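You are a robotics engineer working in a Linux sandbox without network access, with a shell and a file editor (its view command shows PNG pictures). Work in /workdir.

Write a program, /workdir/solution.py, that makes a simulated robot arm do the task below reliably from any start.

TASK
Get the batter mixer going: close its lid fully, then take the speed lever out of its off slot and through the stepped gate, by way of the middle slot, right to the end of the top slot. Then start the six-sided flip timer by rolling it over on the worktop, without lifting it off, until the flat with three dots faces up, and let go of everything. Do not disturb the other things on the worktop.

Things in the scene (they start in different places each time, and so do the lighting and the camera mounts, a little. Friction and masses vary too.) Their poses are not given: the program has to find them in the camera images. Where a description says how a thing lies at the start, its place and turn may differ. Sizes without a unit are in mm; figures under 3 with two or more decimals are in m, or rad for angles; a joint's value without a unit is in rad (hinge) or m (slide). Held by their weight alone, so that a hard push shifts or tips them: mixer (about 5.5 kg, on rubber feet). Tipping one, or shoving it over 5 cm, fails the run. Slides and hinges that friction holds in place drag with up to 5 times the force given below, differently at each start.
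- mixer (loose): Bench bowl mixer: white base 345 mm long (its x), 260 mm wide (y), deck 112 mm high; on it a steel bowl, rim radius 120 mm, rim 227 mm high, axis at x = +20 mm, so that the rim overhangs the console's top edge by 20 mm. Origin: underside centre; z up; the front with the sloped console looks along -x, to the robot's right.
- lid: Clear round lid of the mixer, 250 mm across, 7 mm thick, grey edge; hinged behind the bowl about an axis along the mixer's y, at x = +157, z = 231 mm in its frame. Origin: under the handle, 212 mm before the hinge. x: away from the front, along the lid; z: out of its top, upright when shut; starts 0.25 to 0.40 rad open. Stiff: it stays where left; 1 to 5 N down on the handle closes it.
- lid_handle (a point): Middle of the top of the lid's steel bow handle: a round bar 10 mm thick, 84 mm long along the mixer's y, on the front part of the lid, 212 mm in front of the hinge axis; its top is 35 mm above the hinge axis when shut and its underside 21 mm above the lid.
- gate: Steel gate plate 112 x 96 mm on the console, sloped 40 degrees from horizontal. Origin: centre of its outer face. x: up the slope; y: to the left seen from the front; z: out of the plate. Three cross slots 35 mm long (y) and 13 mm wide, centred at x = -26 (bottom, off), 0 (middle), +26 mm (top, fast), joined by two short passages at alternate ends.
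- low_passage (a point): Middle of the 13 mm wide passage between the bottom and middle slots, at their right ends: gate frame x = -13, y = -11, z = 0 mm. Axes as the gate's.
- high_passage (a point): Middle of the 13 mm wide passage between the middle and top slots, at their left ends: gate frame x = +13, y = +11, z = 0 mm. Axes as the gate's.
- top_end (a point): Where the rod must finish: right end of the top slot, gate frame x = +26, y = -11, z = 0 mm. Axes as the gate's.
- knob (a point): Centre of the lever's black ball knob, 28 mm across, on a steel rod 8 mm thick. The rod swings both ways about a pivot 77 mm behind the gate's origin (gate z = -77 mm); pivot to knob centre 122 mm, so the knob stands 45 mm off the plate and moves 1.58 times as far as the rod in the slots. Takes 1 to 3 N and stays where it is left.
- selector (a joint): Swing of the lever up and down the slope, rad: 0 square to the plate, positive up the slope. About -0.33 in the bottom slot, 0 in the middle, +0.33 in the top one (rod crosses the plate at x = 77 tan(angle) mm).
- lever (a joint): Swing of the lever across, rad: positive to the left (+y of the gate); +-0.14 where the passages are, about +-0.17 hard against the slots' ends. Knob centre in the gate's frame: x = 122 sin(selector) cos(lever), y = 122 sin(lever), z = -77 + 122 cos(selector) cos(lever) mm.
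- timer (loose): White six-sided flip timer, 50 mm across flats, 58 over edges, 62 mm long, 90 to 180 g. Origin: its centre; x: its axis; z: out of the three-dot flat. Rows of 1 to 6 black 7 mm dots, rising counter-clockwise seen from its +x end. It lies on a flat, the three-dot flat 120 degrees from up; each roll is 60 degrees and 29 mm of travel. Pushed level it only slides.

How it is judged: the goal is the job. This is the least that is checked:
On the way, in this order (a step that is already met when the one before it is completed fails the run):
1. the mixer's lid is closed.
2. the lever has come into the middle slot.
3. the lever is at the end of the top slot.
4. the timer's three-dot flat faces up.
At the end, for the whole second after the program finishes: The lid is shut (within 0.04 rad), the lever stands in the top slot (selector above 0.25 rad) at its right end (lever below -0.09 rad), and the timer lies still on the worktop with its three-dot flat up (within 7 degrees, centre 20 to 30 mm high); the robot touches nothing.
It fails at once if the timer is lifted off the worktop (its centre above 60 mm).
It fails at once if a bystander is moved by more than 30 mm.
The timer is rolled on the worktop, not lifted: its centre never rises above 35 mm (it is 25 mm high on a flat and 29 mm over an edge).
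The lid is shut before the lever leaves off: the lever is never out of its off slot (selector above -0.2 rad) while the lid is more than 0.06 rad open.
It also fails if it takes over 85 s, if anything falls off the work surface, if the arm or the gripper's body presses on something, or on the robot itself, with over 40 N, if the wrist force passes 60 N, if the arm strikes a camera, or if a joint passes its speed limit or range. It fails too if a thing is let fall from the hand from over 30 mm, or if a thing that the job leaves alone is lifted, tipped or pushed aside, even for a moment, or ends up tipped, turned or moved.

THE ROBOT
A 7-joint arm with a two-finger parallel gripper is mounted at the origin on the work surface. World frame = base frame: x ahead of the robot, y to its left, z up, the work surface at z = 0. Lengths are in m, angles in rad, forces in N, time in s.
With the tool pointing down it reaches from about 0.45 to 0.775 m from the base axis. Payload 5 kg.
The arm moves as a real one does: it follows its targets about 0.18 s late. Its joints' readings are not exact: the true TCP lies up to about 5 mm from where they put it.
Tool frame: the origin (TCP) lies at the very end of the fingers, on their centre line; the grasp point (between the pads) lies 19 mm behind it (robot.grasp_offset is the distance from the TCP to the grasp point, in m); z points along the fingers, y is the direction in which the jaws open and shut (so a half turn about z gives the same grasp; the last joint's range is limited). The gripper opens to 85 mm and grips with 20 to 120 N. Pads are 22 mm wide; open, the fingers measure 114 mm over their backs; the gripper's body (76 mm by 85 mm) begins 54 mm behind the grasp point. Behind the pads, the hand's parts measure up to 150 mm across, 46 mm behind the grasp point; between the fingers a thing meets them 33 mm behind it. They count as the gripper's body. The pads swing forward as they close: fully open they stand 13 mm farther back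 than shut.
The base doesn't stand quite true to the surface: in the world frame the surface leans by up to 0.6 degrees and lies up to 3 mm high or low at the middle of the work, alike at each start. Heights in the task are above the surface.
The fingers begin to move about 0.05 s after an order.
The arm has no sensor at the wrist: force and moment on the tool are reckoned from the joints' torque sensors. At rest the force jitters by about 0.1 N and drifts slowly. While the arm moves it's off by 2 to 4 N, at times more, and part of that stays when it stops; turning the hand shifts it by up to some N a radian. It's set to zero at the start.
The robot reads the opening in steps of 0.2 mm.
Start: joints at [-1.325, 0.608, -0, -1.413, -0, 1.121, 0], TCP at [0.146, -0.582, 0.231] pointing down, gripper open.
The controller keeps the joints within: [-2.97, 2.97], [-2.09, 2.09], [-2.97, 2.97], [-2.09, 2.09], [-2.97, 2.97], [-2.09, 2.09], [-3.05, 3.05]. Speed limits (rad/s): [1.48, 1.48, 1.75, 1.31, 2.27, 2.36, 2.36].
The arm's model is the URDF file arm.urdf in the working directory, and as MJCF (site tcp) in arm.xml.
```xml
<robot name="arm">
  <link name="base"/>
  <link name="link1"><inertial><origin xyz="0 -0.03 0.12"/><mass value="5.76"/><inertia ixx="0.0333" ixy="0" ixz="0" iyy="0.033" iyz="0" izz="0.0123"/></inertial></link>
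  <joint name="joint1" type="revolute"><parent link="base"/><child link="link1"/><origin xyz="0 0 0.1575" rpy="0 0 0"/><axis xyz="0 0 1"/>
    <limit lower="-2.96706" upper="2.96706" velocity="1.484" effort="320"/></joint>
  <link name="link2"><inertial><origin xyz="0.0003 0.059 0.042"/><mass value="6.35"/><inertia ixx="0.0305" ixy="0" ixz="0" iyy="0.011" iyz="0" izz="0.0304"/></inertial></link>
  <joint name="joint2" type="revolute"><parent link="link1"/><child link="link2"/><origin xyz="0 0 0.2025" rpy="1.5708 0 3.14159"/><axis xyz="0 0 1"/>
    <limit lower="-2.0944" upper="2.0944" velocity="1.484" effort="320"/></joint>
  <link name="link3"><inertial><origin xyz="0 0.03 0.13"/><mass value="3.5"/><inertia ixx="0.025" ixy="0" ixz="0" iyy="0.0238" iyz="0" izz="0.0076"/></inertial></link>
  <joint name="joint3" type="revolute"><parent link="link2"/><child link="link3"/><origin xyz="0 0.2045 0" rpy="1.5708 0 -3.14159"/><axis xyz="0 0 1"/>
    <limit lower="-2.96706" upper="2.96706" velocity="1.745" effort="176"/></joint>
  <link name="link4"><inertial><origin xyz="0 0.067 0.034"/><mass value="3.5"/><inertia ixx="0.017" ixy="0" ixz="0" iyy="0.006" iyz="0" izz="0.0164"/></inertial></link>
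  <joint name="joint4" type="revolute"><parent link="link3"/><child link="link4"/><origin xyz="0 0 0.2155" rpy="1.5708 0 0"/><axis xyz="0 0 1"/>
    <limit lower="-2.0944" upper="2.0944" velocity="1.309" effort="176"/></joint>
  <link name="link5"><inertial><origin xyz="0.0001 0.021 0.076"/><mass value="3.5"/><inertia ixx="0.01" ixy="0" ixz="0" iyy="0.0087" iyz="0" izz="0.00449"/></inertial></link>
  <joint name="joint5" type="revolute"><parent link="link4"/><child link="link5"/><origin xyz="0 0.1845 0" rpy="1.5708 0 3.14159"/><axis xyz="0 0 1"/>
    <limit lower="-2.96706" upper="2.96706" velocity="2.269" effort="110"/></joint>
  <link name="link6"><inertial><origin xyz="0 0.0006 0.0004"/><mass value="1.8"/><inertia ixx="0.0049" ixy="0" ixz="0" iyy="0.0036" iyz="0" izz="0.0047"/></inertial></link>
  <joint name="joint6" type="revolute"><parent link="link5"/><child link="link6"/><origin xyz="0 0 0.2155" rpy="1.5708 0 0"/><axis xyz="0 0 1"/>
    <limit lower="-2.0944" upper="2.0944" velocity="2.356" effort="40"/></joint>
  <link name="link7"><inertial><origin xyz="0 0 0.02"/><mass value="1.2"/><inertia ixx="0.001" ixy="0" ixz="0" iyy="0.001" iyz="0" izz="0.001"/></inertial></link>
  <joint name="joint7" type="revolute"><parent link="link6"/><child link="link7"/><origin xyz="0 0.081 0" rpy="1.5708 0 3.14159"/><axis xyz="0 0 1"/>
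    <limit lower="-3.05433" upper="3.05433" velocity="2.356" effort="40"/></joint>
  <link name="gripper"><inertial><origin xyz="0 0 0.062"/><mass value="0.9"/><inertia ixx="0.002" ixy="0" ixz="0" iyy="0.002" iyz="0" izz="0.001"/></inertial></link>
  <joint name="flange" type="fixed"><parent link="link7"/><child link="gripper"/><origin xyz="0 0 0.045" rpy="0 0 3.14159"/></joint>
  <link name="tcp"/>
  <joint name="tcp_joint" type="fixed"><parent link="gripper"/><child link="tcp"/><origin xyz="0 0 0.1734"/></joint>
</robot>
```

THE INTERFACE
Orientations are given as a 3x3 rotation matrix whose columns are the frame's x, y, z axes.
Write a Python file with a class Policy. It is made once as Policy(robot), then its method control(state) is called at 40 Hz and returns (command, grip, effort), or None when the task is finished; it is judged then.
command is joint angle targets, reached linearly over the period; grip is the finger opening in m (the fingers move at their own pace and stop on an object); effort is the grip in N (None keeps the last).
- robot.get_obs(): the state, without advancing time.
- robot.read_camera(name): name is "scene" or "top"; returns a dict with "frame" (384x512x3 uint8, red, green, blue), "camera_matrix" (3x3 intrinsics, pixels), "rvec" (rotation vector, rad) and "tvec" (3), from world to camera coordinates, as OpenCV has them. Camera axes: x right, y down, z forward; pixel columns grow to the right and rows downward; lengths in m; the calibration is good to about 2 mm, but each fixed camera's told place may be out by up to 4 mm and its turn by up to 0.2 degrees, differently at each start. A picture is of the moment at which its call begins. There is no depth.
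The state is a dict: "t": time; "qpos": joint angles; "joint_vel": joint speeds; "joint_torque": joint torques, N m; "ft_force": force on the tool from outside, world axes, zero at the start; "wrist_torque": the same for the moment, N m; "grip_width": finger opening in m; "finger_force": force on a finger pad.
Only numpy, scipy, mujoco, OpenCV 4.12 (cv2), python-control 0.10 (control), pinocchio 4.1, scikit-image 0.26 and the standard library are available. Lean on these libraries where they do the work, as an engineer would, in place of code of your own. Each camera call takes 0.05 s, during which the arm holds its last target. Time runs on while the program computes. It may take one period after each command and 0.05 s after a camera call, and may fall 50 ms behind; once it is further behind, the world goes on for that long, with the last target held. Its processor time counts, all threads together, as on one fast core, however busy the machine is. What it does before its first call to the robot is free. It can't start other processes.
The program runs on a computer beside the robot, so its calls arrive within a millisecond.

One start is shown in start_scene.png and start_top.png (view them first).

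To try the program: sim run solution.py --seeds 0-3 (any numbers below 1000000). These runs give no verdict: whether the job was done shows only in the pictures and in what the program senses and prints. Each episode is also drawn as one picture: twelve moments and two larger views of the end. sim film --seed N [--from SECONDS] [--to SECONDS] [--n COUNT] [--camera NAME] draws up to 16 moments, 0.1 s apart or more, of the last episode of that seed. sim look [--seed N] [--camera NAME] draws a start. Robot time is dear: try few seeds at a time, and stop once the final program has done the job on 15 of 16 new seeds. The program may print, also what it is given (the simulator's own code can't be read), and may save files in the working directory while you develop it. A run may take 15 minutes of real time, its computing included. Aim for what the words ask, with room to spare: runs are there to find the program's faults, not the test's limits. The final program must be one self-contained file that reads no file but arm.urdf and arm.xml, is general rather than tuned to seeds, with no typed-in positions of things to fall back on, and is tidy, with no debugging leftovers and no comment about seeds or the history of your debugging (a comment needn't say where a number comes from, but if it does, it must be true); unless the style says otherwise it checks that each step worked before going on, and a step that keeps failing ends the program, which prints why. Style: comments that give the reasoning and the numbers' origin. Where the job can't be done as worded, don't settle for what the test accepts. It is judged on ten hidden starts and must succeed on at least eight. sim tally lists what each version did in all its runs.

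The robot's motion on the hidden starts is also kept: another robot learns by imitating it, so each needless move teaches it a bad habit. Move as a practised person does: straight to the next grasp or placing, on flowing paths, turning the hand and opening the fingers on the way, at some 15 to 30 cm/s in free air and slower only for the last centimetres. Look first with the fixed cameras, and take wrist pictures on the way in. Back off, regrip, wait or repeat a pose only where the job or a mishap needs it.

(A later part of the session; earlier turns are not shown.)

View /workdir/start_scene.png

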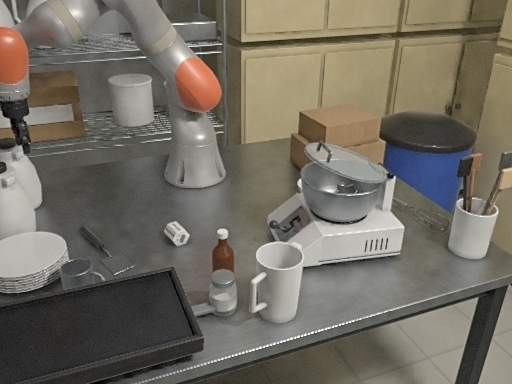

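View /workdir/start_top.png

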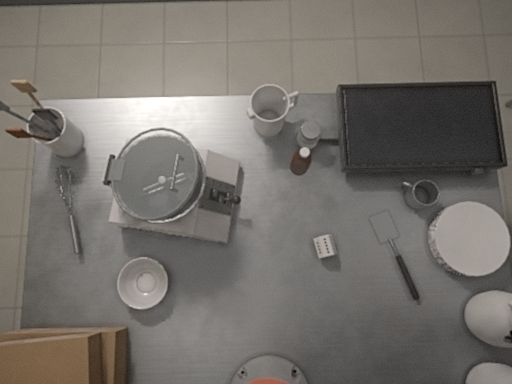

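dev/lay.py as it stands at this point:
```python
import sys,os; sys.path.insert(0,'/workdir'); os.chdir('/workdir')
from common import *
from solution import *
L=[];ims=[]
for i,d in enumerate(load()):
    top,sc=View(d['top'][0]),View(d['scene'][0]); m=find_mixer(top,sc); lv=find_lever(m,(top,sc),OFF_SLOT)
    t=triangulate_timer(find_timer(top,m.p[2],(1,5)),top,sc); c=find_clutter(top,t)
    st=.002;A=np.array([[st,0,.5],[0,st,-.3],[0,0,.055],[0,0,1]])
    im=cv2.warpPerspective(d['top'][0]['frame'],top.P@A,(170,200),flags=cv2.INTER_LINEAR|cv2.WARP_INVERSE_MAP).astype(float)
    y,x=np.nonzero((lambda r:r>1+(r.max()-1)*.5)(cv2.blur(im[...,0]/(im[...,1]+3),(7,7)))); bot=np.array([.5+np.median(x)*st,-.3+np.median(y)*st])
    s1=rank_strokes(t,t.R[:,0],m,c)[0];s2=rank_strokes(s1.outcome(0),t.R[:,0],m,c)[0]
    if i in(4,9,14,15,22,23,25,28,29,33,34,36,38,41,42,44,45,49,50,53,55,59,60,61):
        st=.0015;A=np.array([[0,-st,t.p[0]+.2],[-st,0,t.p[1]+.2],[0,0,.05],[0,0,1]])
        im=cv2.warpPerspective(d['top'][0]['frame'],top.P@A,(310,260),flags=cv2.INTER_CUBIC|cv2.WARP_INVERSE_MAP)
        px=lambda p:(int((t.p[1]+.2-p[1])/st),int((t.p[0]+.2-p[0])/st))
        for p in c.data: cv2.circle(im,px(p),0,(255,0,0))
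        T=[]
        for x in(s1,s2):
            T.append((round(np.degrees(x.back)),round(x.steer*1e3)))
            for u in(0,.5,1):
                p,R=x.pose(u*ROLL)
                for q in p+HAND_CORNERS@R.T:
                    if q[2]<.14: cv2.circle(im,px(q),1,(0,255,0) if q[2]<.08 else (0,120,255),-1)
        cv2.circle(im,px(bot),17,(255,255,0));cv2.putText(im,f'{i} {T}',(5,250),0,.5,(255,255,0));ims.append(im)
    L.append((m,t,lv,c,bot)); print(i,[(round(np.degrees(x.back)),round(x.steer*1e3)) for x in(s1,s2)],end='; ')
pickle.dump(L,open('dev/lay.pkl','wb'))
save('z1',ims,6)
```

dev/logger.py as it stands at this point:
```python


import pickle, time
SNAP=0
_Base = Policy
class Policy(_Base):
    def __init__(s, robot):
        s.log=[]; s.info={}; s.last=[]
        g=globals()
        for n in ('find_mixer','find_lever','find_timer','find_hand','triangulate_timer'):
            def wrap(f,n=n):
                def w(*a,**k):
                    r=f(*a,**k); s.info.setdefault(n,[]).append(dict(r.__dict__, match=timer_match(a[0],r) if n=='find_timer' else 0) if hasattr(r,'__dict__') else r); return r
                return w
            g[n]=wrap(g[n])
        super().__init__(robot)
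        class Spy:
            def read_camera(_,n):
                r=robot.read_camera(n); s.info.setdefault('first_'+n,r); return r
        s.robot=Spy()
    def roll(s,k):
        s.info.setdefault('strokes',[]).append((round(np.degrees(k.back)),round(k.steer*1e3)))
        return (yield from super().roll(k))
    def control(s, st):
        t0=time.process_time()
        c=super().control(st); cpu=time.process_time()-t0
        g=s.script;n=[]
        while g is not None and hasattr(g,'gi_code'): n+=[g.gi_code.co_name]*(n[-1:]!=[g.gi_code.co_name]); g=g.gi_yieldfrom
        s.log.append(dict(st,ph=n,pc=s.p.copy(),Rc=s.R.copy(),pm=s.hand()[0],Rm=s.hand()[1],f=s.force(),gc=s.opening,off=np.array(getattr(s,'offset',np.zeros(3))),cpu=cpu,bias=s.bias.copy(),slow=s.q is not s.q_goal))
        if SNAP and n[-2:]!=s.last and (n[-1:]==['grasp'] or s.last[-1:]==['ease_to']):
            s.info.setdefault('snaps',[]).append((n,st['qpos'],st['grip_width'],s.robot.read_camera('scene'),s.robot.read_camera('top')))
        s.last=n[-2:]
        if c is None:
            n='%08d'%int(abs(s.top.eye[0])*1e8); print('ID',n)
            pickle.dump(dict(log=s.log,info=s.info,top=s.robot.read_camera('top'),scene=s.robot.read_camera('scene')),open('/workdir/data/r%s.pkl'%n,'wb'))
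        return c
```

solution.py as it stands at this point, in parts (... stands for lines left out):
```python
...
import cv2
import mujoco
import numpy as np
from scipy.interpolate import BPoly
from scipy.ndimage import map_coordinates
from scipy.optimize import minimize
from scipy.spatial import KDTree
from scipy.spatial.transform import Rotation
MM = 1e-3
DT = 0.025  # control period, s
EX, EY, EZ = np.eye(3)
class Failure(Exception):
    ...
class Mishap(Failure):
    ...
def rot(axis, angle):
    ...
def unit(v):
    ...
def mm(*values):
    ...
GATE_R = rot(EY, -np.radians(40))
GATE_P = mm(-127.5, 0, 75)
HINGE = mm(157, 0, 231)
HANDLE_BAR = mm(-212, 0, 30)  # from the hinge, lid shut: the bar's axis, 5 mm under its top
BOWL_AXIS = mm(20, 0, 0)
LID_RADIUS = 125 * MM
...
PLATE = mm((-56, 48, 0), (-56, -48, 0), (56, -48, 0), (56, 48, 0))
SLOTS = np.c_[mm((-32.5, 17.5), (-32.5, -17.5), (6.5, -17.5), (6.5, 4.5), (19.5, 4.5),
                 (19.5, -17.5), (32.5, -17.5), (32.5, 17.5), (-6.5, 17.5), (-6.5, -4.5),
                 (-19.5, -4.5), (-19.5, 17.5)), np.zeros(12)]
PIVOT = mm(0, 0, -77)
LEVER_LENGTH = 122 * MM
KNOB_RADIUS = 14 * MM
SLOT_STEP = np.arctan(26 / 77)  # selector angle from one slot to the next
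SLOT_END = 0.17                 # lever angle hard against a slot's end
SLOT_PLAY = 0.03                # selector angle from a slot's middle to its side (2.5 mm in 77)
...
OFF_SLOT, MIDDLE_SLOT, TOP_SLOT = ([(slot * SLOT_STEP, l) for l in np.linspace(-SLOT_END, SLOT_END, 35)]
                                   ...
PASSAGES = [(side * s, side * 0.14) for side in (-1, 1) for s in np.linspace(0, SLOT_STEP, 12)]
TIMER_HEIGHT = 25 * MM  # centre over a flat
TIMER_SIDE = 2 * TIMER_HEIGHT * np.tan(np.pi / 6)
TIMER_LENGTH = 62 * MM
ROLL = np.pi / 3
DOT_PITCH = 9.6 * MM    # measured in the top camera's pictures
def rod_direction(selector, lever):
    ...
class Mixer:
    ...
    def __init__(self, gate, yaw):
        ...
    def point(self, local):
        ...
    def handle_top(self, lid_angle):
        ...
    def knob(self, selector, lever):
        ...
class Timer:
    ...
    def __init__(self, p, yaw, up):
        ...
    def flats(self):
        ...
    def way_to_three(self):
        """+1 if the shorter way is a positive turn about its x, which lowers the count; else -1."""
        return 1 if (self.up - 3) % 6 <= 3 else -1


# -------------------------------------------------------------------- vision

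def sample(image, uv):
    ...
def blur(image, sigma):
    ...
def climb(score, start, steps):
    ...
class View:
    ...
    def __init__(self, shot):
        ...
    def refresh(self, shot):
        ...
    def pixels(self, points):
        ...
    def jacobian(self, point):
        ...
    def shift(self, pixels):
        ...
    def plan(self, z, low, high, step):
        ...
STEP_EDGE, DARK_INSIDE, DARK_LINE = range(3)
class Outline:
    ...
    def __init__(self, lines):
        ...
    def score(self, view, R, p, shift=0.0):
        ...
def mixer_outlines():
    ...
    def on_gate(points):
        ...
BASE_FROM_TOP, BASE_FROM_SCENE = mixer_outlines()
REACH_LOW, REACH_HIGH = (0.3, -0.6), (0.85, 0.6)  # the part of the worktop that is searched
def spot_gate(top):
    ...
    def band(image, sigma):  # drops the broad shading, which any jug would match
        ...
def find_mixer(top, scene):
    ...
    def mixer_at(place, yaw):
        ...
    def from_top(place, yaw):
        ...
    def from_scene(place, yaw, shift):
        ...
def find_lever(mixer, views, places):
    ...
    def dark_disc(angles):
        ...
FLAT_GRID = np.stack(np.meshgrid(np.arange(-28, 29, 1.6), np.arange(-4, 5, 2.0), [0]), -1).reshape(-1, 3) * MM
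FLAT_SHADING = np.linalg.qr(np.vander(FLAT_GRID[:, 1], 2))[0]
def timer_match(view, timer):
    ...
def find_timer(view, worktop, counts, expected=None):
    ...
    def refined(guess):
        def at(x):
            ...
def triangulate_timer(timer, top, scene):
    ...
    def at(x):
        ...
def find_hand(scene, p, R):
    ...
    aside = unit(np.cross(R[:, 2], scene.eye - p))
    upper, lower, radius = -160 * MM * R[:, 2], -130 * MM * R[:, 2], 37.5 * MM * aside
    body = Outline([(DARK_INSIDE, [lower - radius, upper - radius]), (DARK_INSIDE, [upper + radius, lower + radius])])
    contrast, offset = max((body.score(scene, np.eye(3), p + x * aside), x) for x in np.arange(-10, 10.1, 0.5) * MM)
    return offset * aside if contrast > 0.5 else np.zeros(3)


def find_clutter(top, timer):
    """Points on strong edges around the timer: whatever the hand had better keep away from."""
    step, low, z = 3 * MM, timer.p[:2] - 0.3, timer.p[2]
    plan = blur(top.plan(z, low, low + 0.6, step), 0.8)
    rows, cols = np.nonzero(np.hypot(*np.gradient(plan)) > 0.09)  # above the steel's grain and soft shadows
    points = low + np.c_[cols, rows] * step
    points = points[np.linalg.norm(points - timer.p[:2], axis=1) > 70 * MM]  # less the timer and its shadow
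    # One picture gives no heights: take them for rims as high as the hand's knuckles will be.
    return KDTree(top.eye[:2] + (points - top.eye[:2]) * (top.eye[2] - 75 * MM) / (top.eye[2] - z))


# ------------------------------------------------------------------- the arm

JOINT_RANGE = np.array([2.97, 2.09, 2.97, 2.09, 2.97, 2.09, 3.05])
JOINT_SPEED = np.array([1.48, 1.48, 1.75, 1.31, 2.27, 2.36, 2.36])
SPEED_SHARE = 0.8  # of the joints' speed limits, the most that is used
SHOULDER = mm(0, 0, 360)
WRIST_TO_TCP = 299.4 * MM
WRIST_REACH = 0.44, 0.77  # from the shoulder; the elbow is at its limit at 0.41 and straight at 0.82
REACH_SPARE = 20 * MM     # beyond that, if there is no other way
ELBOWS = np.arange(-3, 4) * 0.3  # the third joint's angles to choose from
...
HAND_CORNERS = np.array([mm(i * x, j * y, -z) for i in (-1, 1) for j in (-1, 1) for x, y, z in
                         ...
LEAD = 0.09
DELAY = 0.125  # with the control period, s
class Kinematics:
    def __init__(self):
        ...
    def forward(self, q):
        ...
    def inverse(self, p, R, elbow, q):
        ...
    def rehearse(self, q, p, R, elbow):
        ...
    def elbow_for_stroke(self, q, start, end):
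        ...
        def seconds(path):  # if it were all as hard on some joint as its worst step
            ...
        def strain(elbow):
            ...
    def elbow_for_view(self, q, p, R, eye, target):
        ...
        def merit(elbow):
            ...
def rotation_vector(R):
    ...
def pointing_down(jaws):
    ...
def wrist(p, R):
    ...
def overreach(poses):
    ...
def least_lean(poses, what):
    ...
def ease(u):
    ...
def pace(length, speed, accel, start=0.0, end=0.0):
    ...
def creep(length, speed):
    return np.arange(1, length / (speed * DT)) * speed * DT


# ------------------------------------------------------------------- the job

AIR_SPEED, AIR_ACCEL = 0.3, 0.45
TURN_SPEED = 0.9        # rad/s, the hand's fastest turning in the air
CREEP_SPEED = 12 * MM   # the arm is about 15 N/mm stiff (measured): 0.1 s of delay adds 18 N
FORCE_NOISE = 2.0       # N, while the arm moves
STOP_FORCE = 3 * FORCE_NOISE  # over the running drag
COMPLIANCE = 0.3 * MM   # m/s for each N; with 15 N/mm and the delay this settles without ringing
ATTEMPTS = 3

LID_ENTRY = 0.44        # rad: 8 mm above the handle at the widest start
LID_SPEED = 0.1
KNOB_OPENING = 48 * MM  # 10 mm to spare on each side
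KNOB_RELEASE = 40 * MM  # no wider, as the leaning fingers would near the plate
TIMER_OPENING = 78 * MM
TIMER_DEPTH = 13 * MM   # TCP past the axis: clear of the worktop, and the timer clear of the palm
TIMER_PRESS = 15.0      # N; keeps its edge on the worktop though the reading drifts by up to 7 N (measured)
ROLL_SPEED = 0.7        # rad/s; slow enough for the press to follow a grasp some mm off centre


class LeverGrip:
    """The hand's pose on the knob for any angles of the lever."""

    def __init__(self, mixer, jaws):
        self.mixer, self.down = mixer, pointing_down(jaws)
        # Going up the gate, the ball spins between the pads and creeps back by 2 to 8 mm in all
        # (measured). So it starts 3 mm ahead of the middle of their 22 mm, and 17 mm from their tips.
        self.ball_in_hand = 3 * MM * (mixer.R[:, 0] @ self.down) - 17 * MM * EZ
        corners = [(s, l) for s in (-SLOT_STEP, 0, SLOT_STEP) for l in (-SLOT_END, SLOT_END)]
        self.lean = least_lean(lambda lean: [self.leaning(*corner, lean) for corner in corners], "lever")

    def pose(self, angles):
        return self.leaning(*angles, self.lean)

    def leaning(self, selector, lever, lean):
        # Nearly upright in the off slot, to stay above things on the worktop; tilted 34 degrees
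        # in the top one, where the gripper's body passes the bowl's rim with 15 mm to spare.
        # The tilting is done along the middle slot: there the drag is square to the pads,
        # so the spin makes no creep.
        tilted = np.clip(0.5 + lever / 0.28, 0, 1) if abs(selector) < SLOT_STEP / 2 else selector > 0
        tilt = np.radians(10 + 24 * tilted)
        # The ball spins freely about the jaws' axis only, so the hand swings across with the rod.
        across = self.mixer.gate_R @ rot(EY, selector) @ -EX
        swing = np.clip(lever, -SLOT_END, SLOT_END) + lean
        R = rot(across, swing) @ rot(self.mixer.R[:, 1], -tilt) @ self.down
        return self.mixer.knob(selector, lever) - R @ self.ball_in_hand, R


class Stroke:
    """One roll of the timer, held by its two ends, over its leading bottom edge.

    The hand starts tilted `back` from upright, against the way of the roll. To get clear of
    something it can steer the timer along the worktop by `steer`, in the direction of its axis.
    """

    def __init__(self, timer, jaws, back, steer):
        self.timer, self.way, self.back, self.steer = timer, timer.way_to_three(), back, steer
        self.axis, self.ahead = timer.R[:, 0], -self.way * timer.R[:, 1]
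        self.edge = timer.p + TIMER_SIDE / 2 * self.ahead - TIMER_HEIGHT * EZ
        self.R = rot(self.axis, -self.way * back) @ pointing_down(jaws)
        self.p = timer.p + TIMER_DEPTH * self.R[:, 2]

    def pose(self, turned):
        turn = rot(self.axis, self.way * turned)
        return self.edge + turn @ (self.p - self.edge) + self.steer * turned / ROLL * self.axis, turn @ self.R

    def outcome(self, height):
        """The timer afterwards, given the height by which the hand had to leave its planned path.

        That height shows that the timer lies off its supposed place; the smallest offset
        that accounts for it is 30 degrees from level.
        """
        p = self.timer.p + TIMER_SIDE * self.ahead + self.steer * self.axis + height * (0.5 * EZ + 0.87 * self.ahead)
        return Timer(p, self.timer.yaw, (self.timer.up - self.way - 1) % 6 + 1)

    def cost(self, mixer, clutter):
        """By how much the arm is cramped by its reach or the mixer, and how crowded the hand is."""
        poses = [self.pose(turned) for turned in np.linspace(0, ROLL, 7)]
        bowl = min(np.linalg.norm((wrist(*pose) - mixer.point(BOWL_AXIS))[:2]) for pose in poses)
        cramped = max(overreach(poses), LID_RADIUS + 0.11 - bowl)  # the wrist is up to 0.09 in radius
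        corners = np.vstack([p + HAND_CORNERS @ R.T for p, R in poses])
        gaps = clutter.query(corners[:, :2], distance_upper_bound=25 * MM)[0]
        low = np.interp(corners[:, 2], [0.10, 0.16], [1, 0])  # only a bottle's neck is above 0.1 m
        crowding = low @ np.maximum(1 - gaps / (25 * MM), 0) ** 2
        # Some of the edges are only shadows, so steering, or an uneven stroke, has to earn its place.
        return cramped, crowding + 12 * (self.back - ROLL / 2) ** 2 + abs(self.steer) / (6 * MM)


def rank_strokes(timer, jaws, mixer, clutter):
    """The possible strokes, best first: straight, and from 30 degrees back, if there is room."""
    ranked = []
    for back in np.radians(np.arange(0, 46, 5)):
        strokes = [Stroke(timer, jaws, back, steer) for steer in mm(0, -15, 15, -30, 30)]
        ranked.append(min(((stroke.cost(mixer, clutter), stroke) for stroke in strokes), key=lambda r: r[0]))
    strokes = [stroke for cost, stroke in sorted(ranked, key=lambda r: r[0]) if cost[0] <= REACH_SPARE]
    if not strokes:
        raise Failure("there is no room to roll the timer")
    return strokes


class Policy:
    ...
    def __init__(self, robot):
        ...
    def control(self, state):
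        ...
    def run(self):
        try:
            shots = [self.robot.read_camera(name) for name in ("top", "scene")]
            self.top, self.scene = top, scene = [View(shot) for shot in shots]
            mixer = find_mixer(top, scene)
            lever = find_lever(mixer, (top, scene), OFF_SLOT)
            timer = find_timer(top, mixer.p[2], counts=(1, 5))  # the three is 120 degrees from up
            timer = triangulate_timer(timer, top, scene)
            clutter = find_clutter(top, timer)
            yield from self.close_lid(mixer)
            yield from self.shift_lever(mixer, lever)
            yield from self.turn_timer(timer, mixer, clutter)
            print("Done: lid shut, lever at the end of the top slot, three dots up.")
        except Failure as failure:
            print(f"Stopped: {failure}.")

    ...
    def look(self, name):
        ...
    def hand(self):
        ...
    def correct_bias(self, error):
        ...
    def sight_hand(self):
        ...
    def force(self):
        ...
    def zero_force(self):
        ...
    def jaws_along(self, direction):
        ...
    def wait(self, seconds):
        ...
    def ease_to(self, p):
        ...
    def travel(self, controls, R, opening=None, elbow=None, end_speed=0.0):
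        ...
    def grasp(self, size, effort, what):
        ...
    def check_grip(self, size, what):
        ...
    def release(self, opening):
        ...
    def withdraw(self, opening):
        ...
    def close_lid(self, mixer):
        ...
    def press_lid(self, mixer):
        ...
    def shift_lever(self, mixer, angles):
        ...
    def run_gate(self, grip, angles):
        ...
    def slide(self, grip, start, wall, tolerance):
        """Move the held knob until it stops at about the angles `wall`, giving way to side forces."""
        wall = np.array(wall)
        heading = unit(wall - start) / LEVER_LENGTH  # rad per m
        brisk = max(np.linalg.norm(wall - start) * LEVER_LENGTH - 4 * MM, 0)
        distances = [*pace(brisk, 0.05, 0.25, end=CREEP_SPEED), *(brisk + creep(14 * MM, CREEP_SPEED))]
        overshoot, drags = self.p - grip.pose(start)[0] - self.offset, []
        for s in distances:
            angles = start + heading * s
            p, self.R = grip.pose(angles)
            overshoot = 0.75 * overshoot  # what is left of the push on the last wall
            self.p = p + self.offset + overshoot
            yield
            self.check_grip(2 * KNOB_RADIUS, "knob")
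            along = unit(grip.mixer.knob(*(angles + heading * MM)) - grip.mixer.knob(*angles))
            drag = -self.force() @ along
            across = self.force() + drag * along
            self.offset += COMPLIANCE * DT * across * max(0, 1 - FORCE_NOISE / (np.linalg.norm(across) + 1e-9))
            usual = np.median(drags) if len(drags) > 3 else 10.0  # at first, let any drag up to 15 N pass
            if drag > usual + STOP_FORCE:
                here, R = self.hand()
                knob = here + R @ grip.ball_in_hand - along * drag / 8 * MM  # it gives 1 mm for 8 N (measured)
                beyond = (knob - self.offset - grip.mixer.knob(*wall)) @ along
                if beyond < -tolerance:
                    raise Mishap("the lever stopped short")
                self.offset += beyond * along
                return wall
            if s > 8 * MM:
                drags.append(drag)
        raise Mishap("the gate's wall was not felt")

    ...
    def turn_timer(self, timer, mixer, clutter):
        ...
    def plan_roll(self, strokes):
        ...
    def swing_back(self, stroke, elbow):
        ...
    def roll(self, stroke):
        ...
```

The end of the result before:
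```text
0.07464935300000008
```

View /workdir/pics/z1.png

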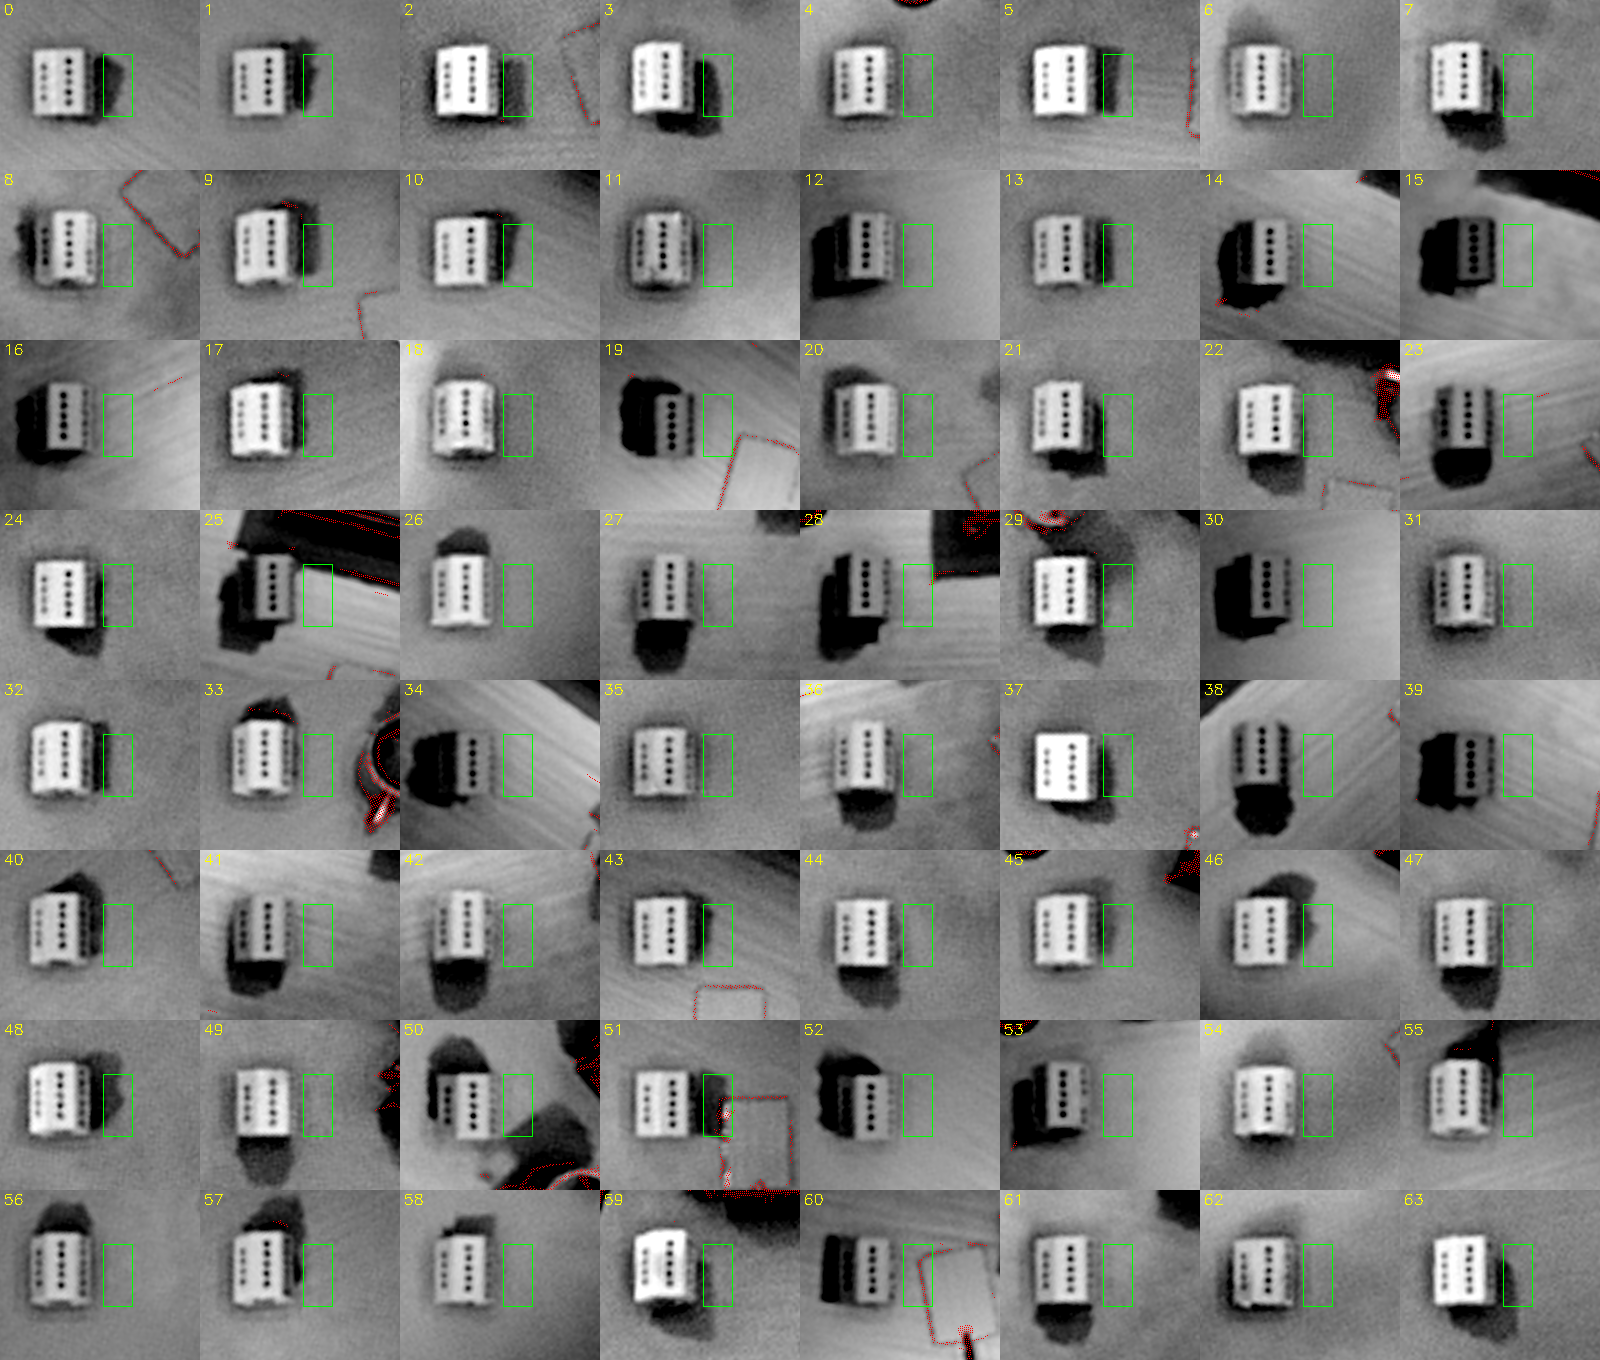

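```bash
cd /workdir && cat > dev/creep.py <<'E'
import sys,pickle,numpy as np
sys.path.insert(0,'/workdir'); from solution import *
for s in sys.argv[1:]:
    d=pickle.load(open(f'data/run{s}.pkl','rb'));L=d['log'];m=d['info']['find_mixer'][0]
    X=[l for l in L if 'slide' in l['ph']]
    off=np.array([l['off'] for l in X])@m['gate_R']*1e3; f=np.array([l['f'] for l in X]); w=np.array([l['grip_width'] for l in X])*1e3; t=np.array([l['t'] for l in X])
    K=(np.array([l['pm']-.017*l['Rm'][:,2] for l in X])-m['gate'])@m['gate_R']*1e3
    a=np.nonzero((K[:,0]>-30)&(K[:,0]<-8))[0]; b=np.nonzero((K[:,0]>14)&(K[:,0]<32)&(K[:,1]>0))[0]
    fg=f@m['gate_R']
    mid=np.nonzero((np.abs(K[:,1])<5)&(np.abs(K[:,0])<15))[0]
    print(s,'p1 f',fg[a].mean(0).round(1),'off after p1',off[mid[0]].round(1) if len(mid) else None,'p2 f',fg[b].mean(0).round(1),'end',off[-1].round(1),'ff',np.mean([l['finger_force'] for l in X]).round(1),'yaw',round(np.degrees(m['yaw'])),m['gate'].round(2))
E
python dev/creep.py 2 4 12 15 18 22 25 29 31 33 50 52 60
python - <<'E'
import sys,pickle,numpy as np
d=pickle.load(open('data/run25.pkl','rb'));L=d['log'];m=d['info']['find_mixer'][0]
print(d['info']['find_lever'],d['info']['find_hand'])
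for l in L:
    if 9<l['t']<11.4 and round(l['t']*40)%3==0: print(round(l['t'],2),(l['f']@m['gate_R']).round(1),((l['pm']-.017*l['Rm'][:,2]-m['gate'])@m['gate_R']*1e3).round(1),round(l['grip_width']*1e3,1),round(l['finger_force'],1))
E
```

```text
2 p1 f [-2.8 -3.5 -0.2] off after p1 [1.2 4.7 0.5] p2 f [-3.   3.3  3.6] end [3.1 5.6 0.7] ff 20.7 yaw 67 [0.49 0.07 0.08]
4 p1 f [-3.2 -1.2  0.8] off after p1 [ 2.1 -1.3  1.5] p2 f [-3.6  4.8  2.3] end [ 3.4 -0.1  2.4] ff 20.4 yaw 68 [0.61 0.09 0.08]
12 p1 f [-4.  -3.9 -1.6] off after p1 [ 1.8  2.4 -0.1] p2 f [-2.6  4.8  1.1] end [ 4.   4.1 -0.5] ff 20.5 yaw 92 [0.59 0.07 0.07]
15 p1 f [-3.1 -2.5  0.6] off after p1 [3.6 0.4 0.8] p2 f [-3.7  3.   1.7] end [5.6 1.1 1.1] ff 20.5 yaw 71 [0.56 0.17 0.08]
18 p1 f [-2.3 -1.2  0.2] off after p1 [2.1 2.9 0.6] p2 f [-1.8  2.7  1.5] end [3.5 2.8 1.1] ff 20.6 yaw 61 [0.48 0.12 0.07]
22 p1 f [-5.8 -3.9 -3.4] off after p1 [ 0.1 -0.1 -0.3] p2 f [-5.   2.3  2.8] end [ 1.5  1.5 -0.6] ff 20.6 yaw 91 [0.61 0.16 0.08]
25 p1 f [-6.8 -3.3 -0.8] off after p1 [ 0. -0. -0.] p2 f [-6.1  5.1  1.1] end [ 0.9 -0.1 -1.1] ff 20.2 yaw 67 [0.53 0.05 0.07]
29 p1 f [-4.2 -2.8 -1.5] off after p1 [5.5 3.2 0.3] p2 f [-3.1  2.   1.1] end [ 8.3  3.  -0.1] ff 20.7 yaw 70 [0.48 0.09 0.07]
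31 p1 f [-3.2 -2.3  1.1] off after p1 [4.6 4.  0.5] p2 f [-2.7  2.7  2.8] end [6.9 5.  0.6] ff 20.5 yaw 78 [0.59 0.06 0.08]
33 p1 f [-3.9 -3.1 -1.2] off after p1 [3.  1.6 0.3] p2 f [-5.3  3.4  2.5] end [5.1 2.2 0.5] ff 20.5 yaw 68 [0.5  0.13 0.08]
50 p1 f [-6.7 -1.6 -2.1] off after p1 [1.8 0.1 0.1] p2 f [-6.3  3.7  2.6] end [ 3.9  1.2 -0.3] ff 20.6 yaw 91 [0.58 0.16 0.08]
52 p1 f [-6.  -1.5 -1.8] off after p1 [-0.4  4.1 -0.2] p2 f [-5.4  2.8  3.5] end [ 1.5  5.4 -0.6] ff 20.6 yaw 71 [0.54 0.14 0.08]
60 p1 f [-3.  -4.7 -0.8] off after p1 [ 2.2  2.7 -0.3] p2 f [-2.3 -1.7  2.4] end [ 3.9  4.8 -1.2] ff 20.6 yaw 97 [0.58 0.12 0.08]
[array([-0.32564159,  0.15      ]), array([ 0.  , -0.07])] [array([-1.09806969e-03, -2.24593917e-03, -4.68916996e-07])]
9.07 [-3.8  2.4  1.9] [-40.3 -22.7  39. ] 26.5 19.8
9.14 [-4.2  6.   4. ] [-40.3 -23.3  38.9] 26.5 20.0
9.22 [-3.7  9.5  5.2] [-40.3 -23.8  38.8] 26.5 20.3
9.29 [-5.5  3.9 -0.1] [-40.  -23.3  38.9] 26.5 19.8
9.37 [-5.4 -0.5 -2.3] [-38.6 -22.6  39.6] 26.5 20.0
9.44 [-5.4 -2.  -3.1] [-35.8 -22.2  40.6] 26.5 20.0
9.52 [-6.7 -1.7 -2.4] [-32.2 -21.9  41.6] 26.5 20.0
9.59 [-7.5 -3.1 -1.6] [-28.7 -21.7  42.5] 26.5 20.0
9.67 [-6.7 -3.4 -2.9] [-25.  -21.5  43.3] 26.5 20.0
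9.74 [-6.5 -2.5  0.7] [-21.4 -21.4  43.9] 26.5 20.0
9.82 [-7.  -5.1 -0.7] [-17.7 -21.2  44.5] 26.5 20.0
9.89 [-8.1 -3.3  1. ] [-14.1 -21.   44.9] 26.5 20.0
9.97 [-5.7 -2.8  0.1] [-10.4 -20.8  45.2] 26.5 20.0
10.04 [-5.8 -2.3  0.7] [ -7.  -20.7  45.4] 26.5 20.0
10.12 [-7.1 -2.8  2.2] [ -4.6 -20.6  45.5] 26.5 20.0
10.19 [-6.4 -2.7  0.2] [ -3.5 -20.6  45.5] 26.5 19.9
10.27 [-6.6 -3.3  1.2] [ -2.6 -20.5  45.5] 26.5 20.0
10.34 [-6.9 -2.9  1. ] [ -1.8 -20.5  45.5] 26.5 20.0
10.42 [-7.7 -2.8  0.2] [ -0.9 -20.4  45.5] 26.5 20.0
10.49 [-7.5 -2.5  0.8] [ -0.  -20.4  45.5] 26.5 20.0
10.57 [-8.  -2.5  1.6] [  0.9 -20.4  45.5] 26.5 20.0
10.64 [-7.5 -2.3 -0.5] [  1.8 -20.3  45.4] 26.5 20.0
10.72 [-7.3 -2.5  0.5] [  2.6 -20.3  45.4] 26.5 20.0
10.79 [-7.  -3.6  1.3] [  3.5 -20.3  45.4] 26.5 20.0
10.87 [-5.8 -3.1  1.6] [  4.4 -20.2  45.3] 26.5 20.0
10.94 [-6.2 -2.8  2.4] [  5.3 -20.2  45.3] 26.5 20.0
11.02 [-6.9 -2.8  1.3] [  6.2 -20.2  45.3] 26.5 20.0
11.09 [-8.8 -2.8  1.9] [  7.  -20.1  45.2] 26.5 19.9
11.17 [-12.7  -2.4   1.8] [  7.7 -20.1  45.2] 26.3 19.9
11.24 [-15.5  -2.9   0.6] [  8.4 -20.   45.1] 26.3 20.1
11.32 [-0.2 -0.1 -1.2] [  9.5 -19.9  44.9] 32.3 0.0
11.39 [-0.8 -0.4 -0.1] [ 10.  -19.8  44.7] 39.8 0.0
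```

```bash
cd /workdir && cp solution.py dev/solution_v11.py && python - <<'E'
s=open('solution.py').read()
def rep(a,b):
    global s
    assert s.count(a)==1,(a,s.count(a))
    s=s.replace(a,b)

a=s.index("def find_clutter(top, timer):"); b=s.index("# ------------------------------------------------------------------- the arm")
s=s[:a]+'''def find_rims(top, timer):
    """Points on strong edges around the timer: whatever the hand had better keep away from."""
    step, low, z = 3 * MM, timer.p[:2] - 0.3, timer.p[2]
    plan = blur(top.plan(z, low, low + 0.6, step), 0.8)
    rows, cols = np.nonzero(np.hypot(*np.gradient(plan)) > 0.09)  # above the steel's grain and soft shadows
    points = low + np.c_[cols, rows] * step
    points = points[np.linalg.norm(points - timer.p[:2], axis=1) > 70 * MM]  # less the timer and its shadow
    # One picture gives no heights: take them for rims as high as the hand's knuckles will be.
    return KDTree(top.eye[:2] + (points - top.eye[:2]) * (top.eye[2] - 75 * MM) / (top.eye[2] - z))


def find_thin_things(top, timer):
    """Points on fine lines around the timer: all that shows of a steel blade lying on the steel.

    A line, dark or glinting, differs from both its sides, which a shadow's edge doesn't.
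    """
    step, low = 2 * MM, timer.p[:2] - 0.12
    plan = top.plan(timer.p[2] - TIMER_HEIGHT, low, low + 0.24, step)
    y, x = np.mgrid[-7:8, -7:8] * step
    on_line = np.zeros(plan.shape, bool)
    for angle in np.radians(np.arange(0, 180, 10)):
        along, across = x * np.cos(angle) + y * np.sin(angle), y * np.cos(angle) - x * np.sin(angle)
        # Averaging along 24 mm of the line lifts it out of the noise.
        strips = [np.exp(-(along / (12 * MM)) ** 4 - ((across - aside) / (1.5 * MM)) ** 2) for aside in mm(0, -5, 5)]
        middle, *sides = [cv2.filter2D(plan, -1, strip / strip.sum()) for strip in strips]
        on_line |= np.abs(middle - np.clip(middle, np.minimum(*sides), np.maximum(*sides))) > 0.045  # above the grain
    rows, cols = np.nonzero(on_line)
    points = low + np.c_[cols, rows] * step
    return points[np.linalg.norm(points - timer.p[:2], axis=1) > 55 * MM]  # less the timer itself


class Clutter:
    """The other things near the timer, as far as the top camera shows them."""

    def __init__(self, top, timer):
        self.rims, self.lines = find_rims(top, timer), find_thin_things(top, timer)

    def crowding(self, points):
        """Grows as these points of the hand come within 25 mm of something."""
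        gaps = self.rims.query(points[:, :2], distance_upper_bound=25 * MM)[0]
        low = np.interp(points[:, 2], [0.10, 0.16], [1, 0])  # only a bottle's neck is above 0.1 m
        return low @ np.maximum(1 - gaps / (25 * MM), 0) ** 2

    def lies_under(self, p, R):
        """Whether the timer's flat would land here on a thin thing, or within 6 mm of one."""
        inside = np.abs((self.lines - p[:2]) @ R[:2, :2]) < np.array([TIMER_LENGTH, TIMER_SIDE]) / 2 + 6 * MM
        return inside.all(axis=1).sum() > 4  # a few stray points are the worktop's grain


'''+s[b:]

rep('''    The hand starts tilted `back` from upright, against the way of the roll. To get clear of
    something it can steer the timer along the worktop by `steer`, in the direction of its axis.
    """

    def __init__(self, timer, jaws, back, steer):
        self.timer, self.way, self.back, self.steer = timer, timer.way_to_three(), back, steer
        self.axis, self.ahead = timer.R[:, 0], -self.way * timer.R[:, 1]
''','''    The hand starts tilted `back` from upright, against the way of the roll. To get clear of
    something it can let that edge slide on the worktop meanwhile, by the vector `slide`.
    """

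    def __init__(self, timer, jaws, back, slide):
        self.timer, self.way, self.back, self.slide = timer, timer.way_to_three(), back, slide
        self.axis, self.ahead = timer.R[:, 0], timer.ahead()
''')
rep("self.steer * turned / ROLL * self.axis, turn @ self.R","self.slide * turned / ROLL, turn @ self.R")
rep("TIMER_SIDE * self.ahead + self.steer * self.axis + height","TIMER_SIDE * self.ahead + self.slide + height")
rep('''        corners = np.vstack([p + HAND_CORNERS @ R.T for p, R in poses])
        gaps = clutter.query(corners[:, :2], distance_upper_bound=25 * MM)[0]
        low = np.interp(corners[:, 2], [0.10, 0.16], [1, 0])  # only a bottle's neck is above 0.1 m
        crowding = low @ np.maximum(1 - gaps / (25 * MM), 0) ** 2
        # Some of the edges are only shadows, so steering, or an uneven stroke, has to earn its place.
        return cramped, crowding + 12 * (self.back - ROLL / 2) ** 2 + abs(self.steer) / (6 * MM)
''','''        crowding = clutter.crowding(np.vstack([p + HAND_CORNERS @ R.T for p, R in poses]))
        # Some of the edges are only shadows, so a slide, or an uneven stroke, has to earn its place.
        return cramped, crowding + 12 * (self.back - ROLL / 2) ** 2 + np.linalg.norm(self.slide) / (6 * MM)


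def clear_slides(timer, clutter):
    """Slides to choose from: some way along the axis, and back as far as a clear landing needs."""
    slides = []
    for aside in mm(0, -15, 15, -30, 30):
        options = [aside * timer.R[:, 0] - short * timer.ahead() for short in np.linspace(0, TIMER_SIDE, 4)]
        slides += [slide for slide in options
                   if not clutter.lies_under(timer.p + TIMER_SIDE * timer.ahead() + slide, timer.R)][:1]
    return slides or [-TIMER_SIDE * timer.ahead()]  # where it lies now is clear
''')
rep('''    """The possible strokes, best first: straight, and from 30 degrees back, if there is room."""
    ranked = []
''','''    """The possible strokes, best first: a pure roll, from 30 degrees back, if there is room."""
    ranked, slides = [], clear_slides(timer, clutter)
''')
rep("[Stroke(timer, jaws, back, steer) for steer in mm(0, -15, 15, -30, 30)]","[Stroke(timer, jaws, back, slide) for slide in slides]")
rep('''        return 1 if (self.up - 3) % 6 <= 3 else -1
''','''        return 1 if (self.up - 3) % 6 <= 3 else -1

    def ahead(self):
        """The direction in which it travels when rolled that way."""
        return -self.way_to_three() * self.R[:, 1]
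''')
rep("clutter = find_clutter(top, timer)","clutter = Clutter(top, timer)")
rep("*(brisk + creep(14 * MM, CREEP_SPEED))]","*(brisk + creep(19 * MM, CREEP_SPEED))]")
rep('''        brisk = max(np.linalg.norm(wall - start) * LEVER_LENGTH - 4 * MM, 0)
''','''        # Slow from 4 mm before the wall to 15 mm past it, for the ball's creep and the arm's lag.
        brisk = max(np.linalg.norm(wall - start) * LEVER_LENGTH - 4 * MM, 0)
''')
rep("creeps back by 2 to 8 mm in all","creeps back by 2 to 9 mm in all")
open('solution.py','w').write(s)
E
sed -i 's/find_clutter(top,t)/Clutter(top,t)/; s/c\.data/c.rims.data/; s/round(x.steer\*1e3)/tuple(int(round(v*1e3)) for v in (x.slide@x.axis,x.slide@x.ahead))/g' dev/lay.py
sed -i 's/round(k.steer\*1e3)/round(k.slide@k.axis*1e3),round(k.slide@k.ahead*1e3)/' dev/logger.py
sed -i 's/if i in(4,9,14.*/if i in(4,8,15,16,19,22,23,25,28,29,33,43,45,50,51,53,59,60):/' dev/lay.py
sed -i 's/        T=\[\]/        T=[]\n        for p in c.lines: cv2.circle(im,px(p),0,(255,0,255))/' dev/lay.py
cd dev; OMP_NUM_THREADS=1 python lay.py; OMP_NUM_THREADS=1 python mock.py | tail -15
```

View /workdir/pics/z1.png

```text
0 [(20, (0, 0)), (30, (0, 0))]; 1 [(15, (0, 0)), (25, (0, 0))]; 2 [(35, (0, 0)), (45, (0, 0))]; 3 [(30, (0, 0)), (30, (0, 0))]; 4 [(40, (-30, 0)), (35, (0, 0))]; 5 [(30, (0, 0)), (35, (0, 0))]; 6 [(30, (0, 0)), (30, (0, 0))]; 7 [(30, (0, 0)), (30, (0, 0))]; 8 [(35, (0, 0)), (40, (0, 0))]; 9 [(30, (0, 0)), (35, (0, 0))]; 10 [(30, (0, 0)), (35, (0, 0))]; 11 [(30, (0, 0)), (30, (0, 0))]; 12 [(25, (0, 0)), (30, (0, 0))]; 13 [(30, (0, 0)), (30, (0, 0))]; 14 [(40, (0, 0)), (45, (0, 0))]; 15 [(45, (-30, 0)), (45, (-30, 0))]; 16 [(30, (0, 0)), (30, (0, 0))]; 17 [(30, (0, 0)), (40, (0, 0))]; 18 [(30, (0, 0)), (30, (0, 0))]; 19 [(25, (0, 0)), (30, (0, -10))]; 20 [(35, (0, 0)), (40, (0, 0))]; 21 [(30, (0, 0)), (30, (0, 0))]; 22 [(45, (-15, 0)), (45, (0, 0))]; 23 [(30, (0, 0)), (30, (0, 0))]; 24 [(5, (0, 0)), (10, (0, 0))]; 25 [(45, (-30, 0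)), (45, (-15, -10))]; 26 [(30, (0, 0)), (30, (0, 0))]; 27 [(25, (0, 0)), (35, (0, 0))]; 28 [(30, (0, 0)), (45, (0, -10))]; 29 [(25, (0, 0)), (25, (-15, 0))]; 30 [(35, (0, 0)), (45, (0, 0))]; 31 [(15, (0, 0)), (20, (0, 0))]; 32 [(30, (0, 0)), (30, (0, 0))]; 33 [(35, (0, 0)), (45, (0, 0))]; 34 [(40, (-15, 0)), (45, (0, 0))]; 35 [(30, (0, 0)), (30, (0, 0))]; 36 [(35, (-15, 0)), (35, (0, 0))]; 37 [(15, (0, 0)), (20, (0, 0))]; 38 [(15, (0, 0)), (15, (-15, 0))]; 39 [(15, (0, 0)), (20, (0, 0))]; 40 [(35, (0, 0)), (40, (0, 0))]; 41 [(40, (0, 0)), (45, (0, 0))]; 42 [(35, (-15, 0)), (35, (0, 0))]; 43 [(30, (0, 0)), (35, (0, 0))]; 44 [(40, (0, 0)), (45, (0, 0))]; 45 [(30, (0, 0)), (40, (0, 0))]; 46 [(35, (0, 0)), (45, (0, 0))]; 47 [(35, (0, 0)), (20, (0, 0))]; 48 [(30, (0, 0)), (30, (0, 0))]; 49 [(45, (0, 0)), (45, (0, 0))]; 50 [(40, (30, 0)), (45, (0, 0))]; 51 [(30, (0, 0)), (35, (0, -29))]; 52 [(5, (0, 0)), (15, (0, 0))]; 53 [(20, (-30, 0)), (30, (0, 0))]; 54 [(30, (0, 0)), (30, (0, 0))]; 55 [(25, (-15, 0)), (20, (0, 0))]; 56 [(30, (0, 0)), (30, (0, 0))]; 57 [(30, (0, 0)), (30, (0, 0))]; 58 [(30, (0, 0)), (30, (0, 0))]; 59 [(25, (-30, 0)), (35, (-15, 0))]; 60 [(45, (0, 0)), (45, (0, -19))]; 61 [(40, (0, 0)), (30, (0, 0))]; 62 [(30, (0, 0)), (30, (0, 0))]; 63 [(30, (0, 0)), (30, (0, 0))]; 
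multiprocessing.pool.RemoteTraceback: 
"""
Traceback (most recent call last):
  File "/workdir/dev/mock.py", line 81, in f
    with contextlib.redirect_stdout(b): o=ep(s)
                                          ~~^^^
  File "/workdir/dev/mock.py", line 42, in ep
    c=P.control(st)
  File "/workdir/solution.py", line 704, in control
    if next(self.script, "finished"):
       ~~~~^^^^^^^^^^^^^^^^^^^^^^^^^
  File "/workdir/solution.py", line 723, in run
    clutter = Clutter(top, timer)
  File "/workdir/solution.py", line 433, in __init__
    self.rims, self.lines = find_rims(top, timer), find_thin_things(top, timer)
                            ~~~~~~~~~^^^^^^^^^^^^
  File "/workdir/solution.py", line 401, in find_rims
    plan = blur(top.plan(z, low, low + 0.6, step), 0.8)
                ^^^^^^^^
AttributeError: type object 'Rb' has no attribute 'plan'
"""

The above exception was the direct cause of the following exception:

Traceback (most recent call last):
  File "/workdir/dev/mock.py", line 83, in <module>
    O=mp.get_context('fork').Pool(4).map(f,range(1000,1064) if sys.argv[1:] else range(120))
AttributeError: type object 'Rb' has no attribute 'plan'
```

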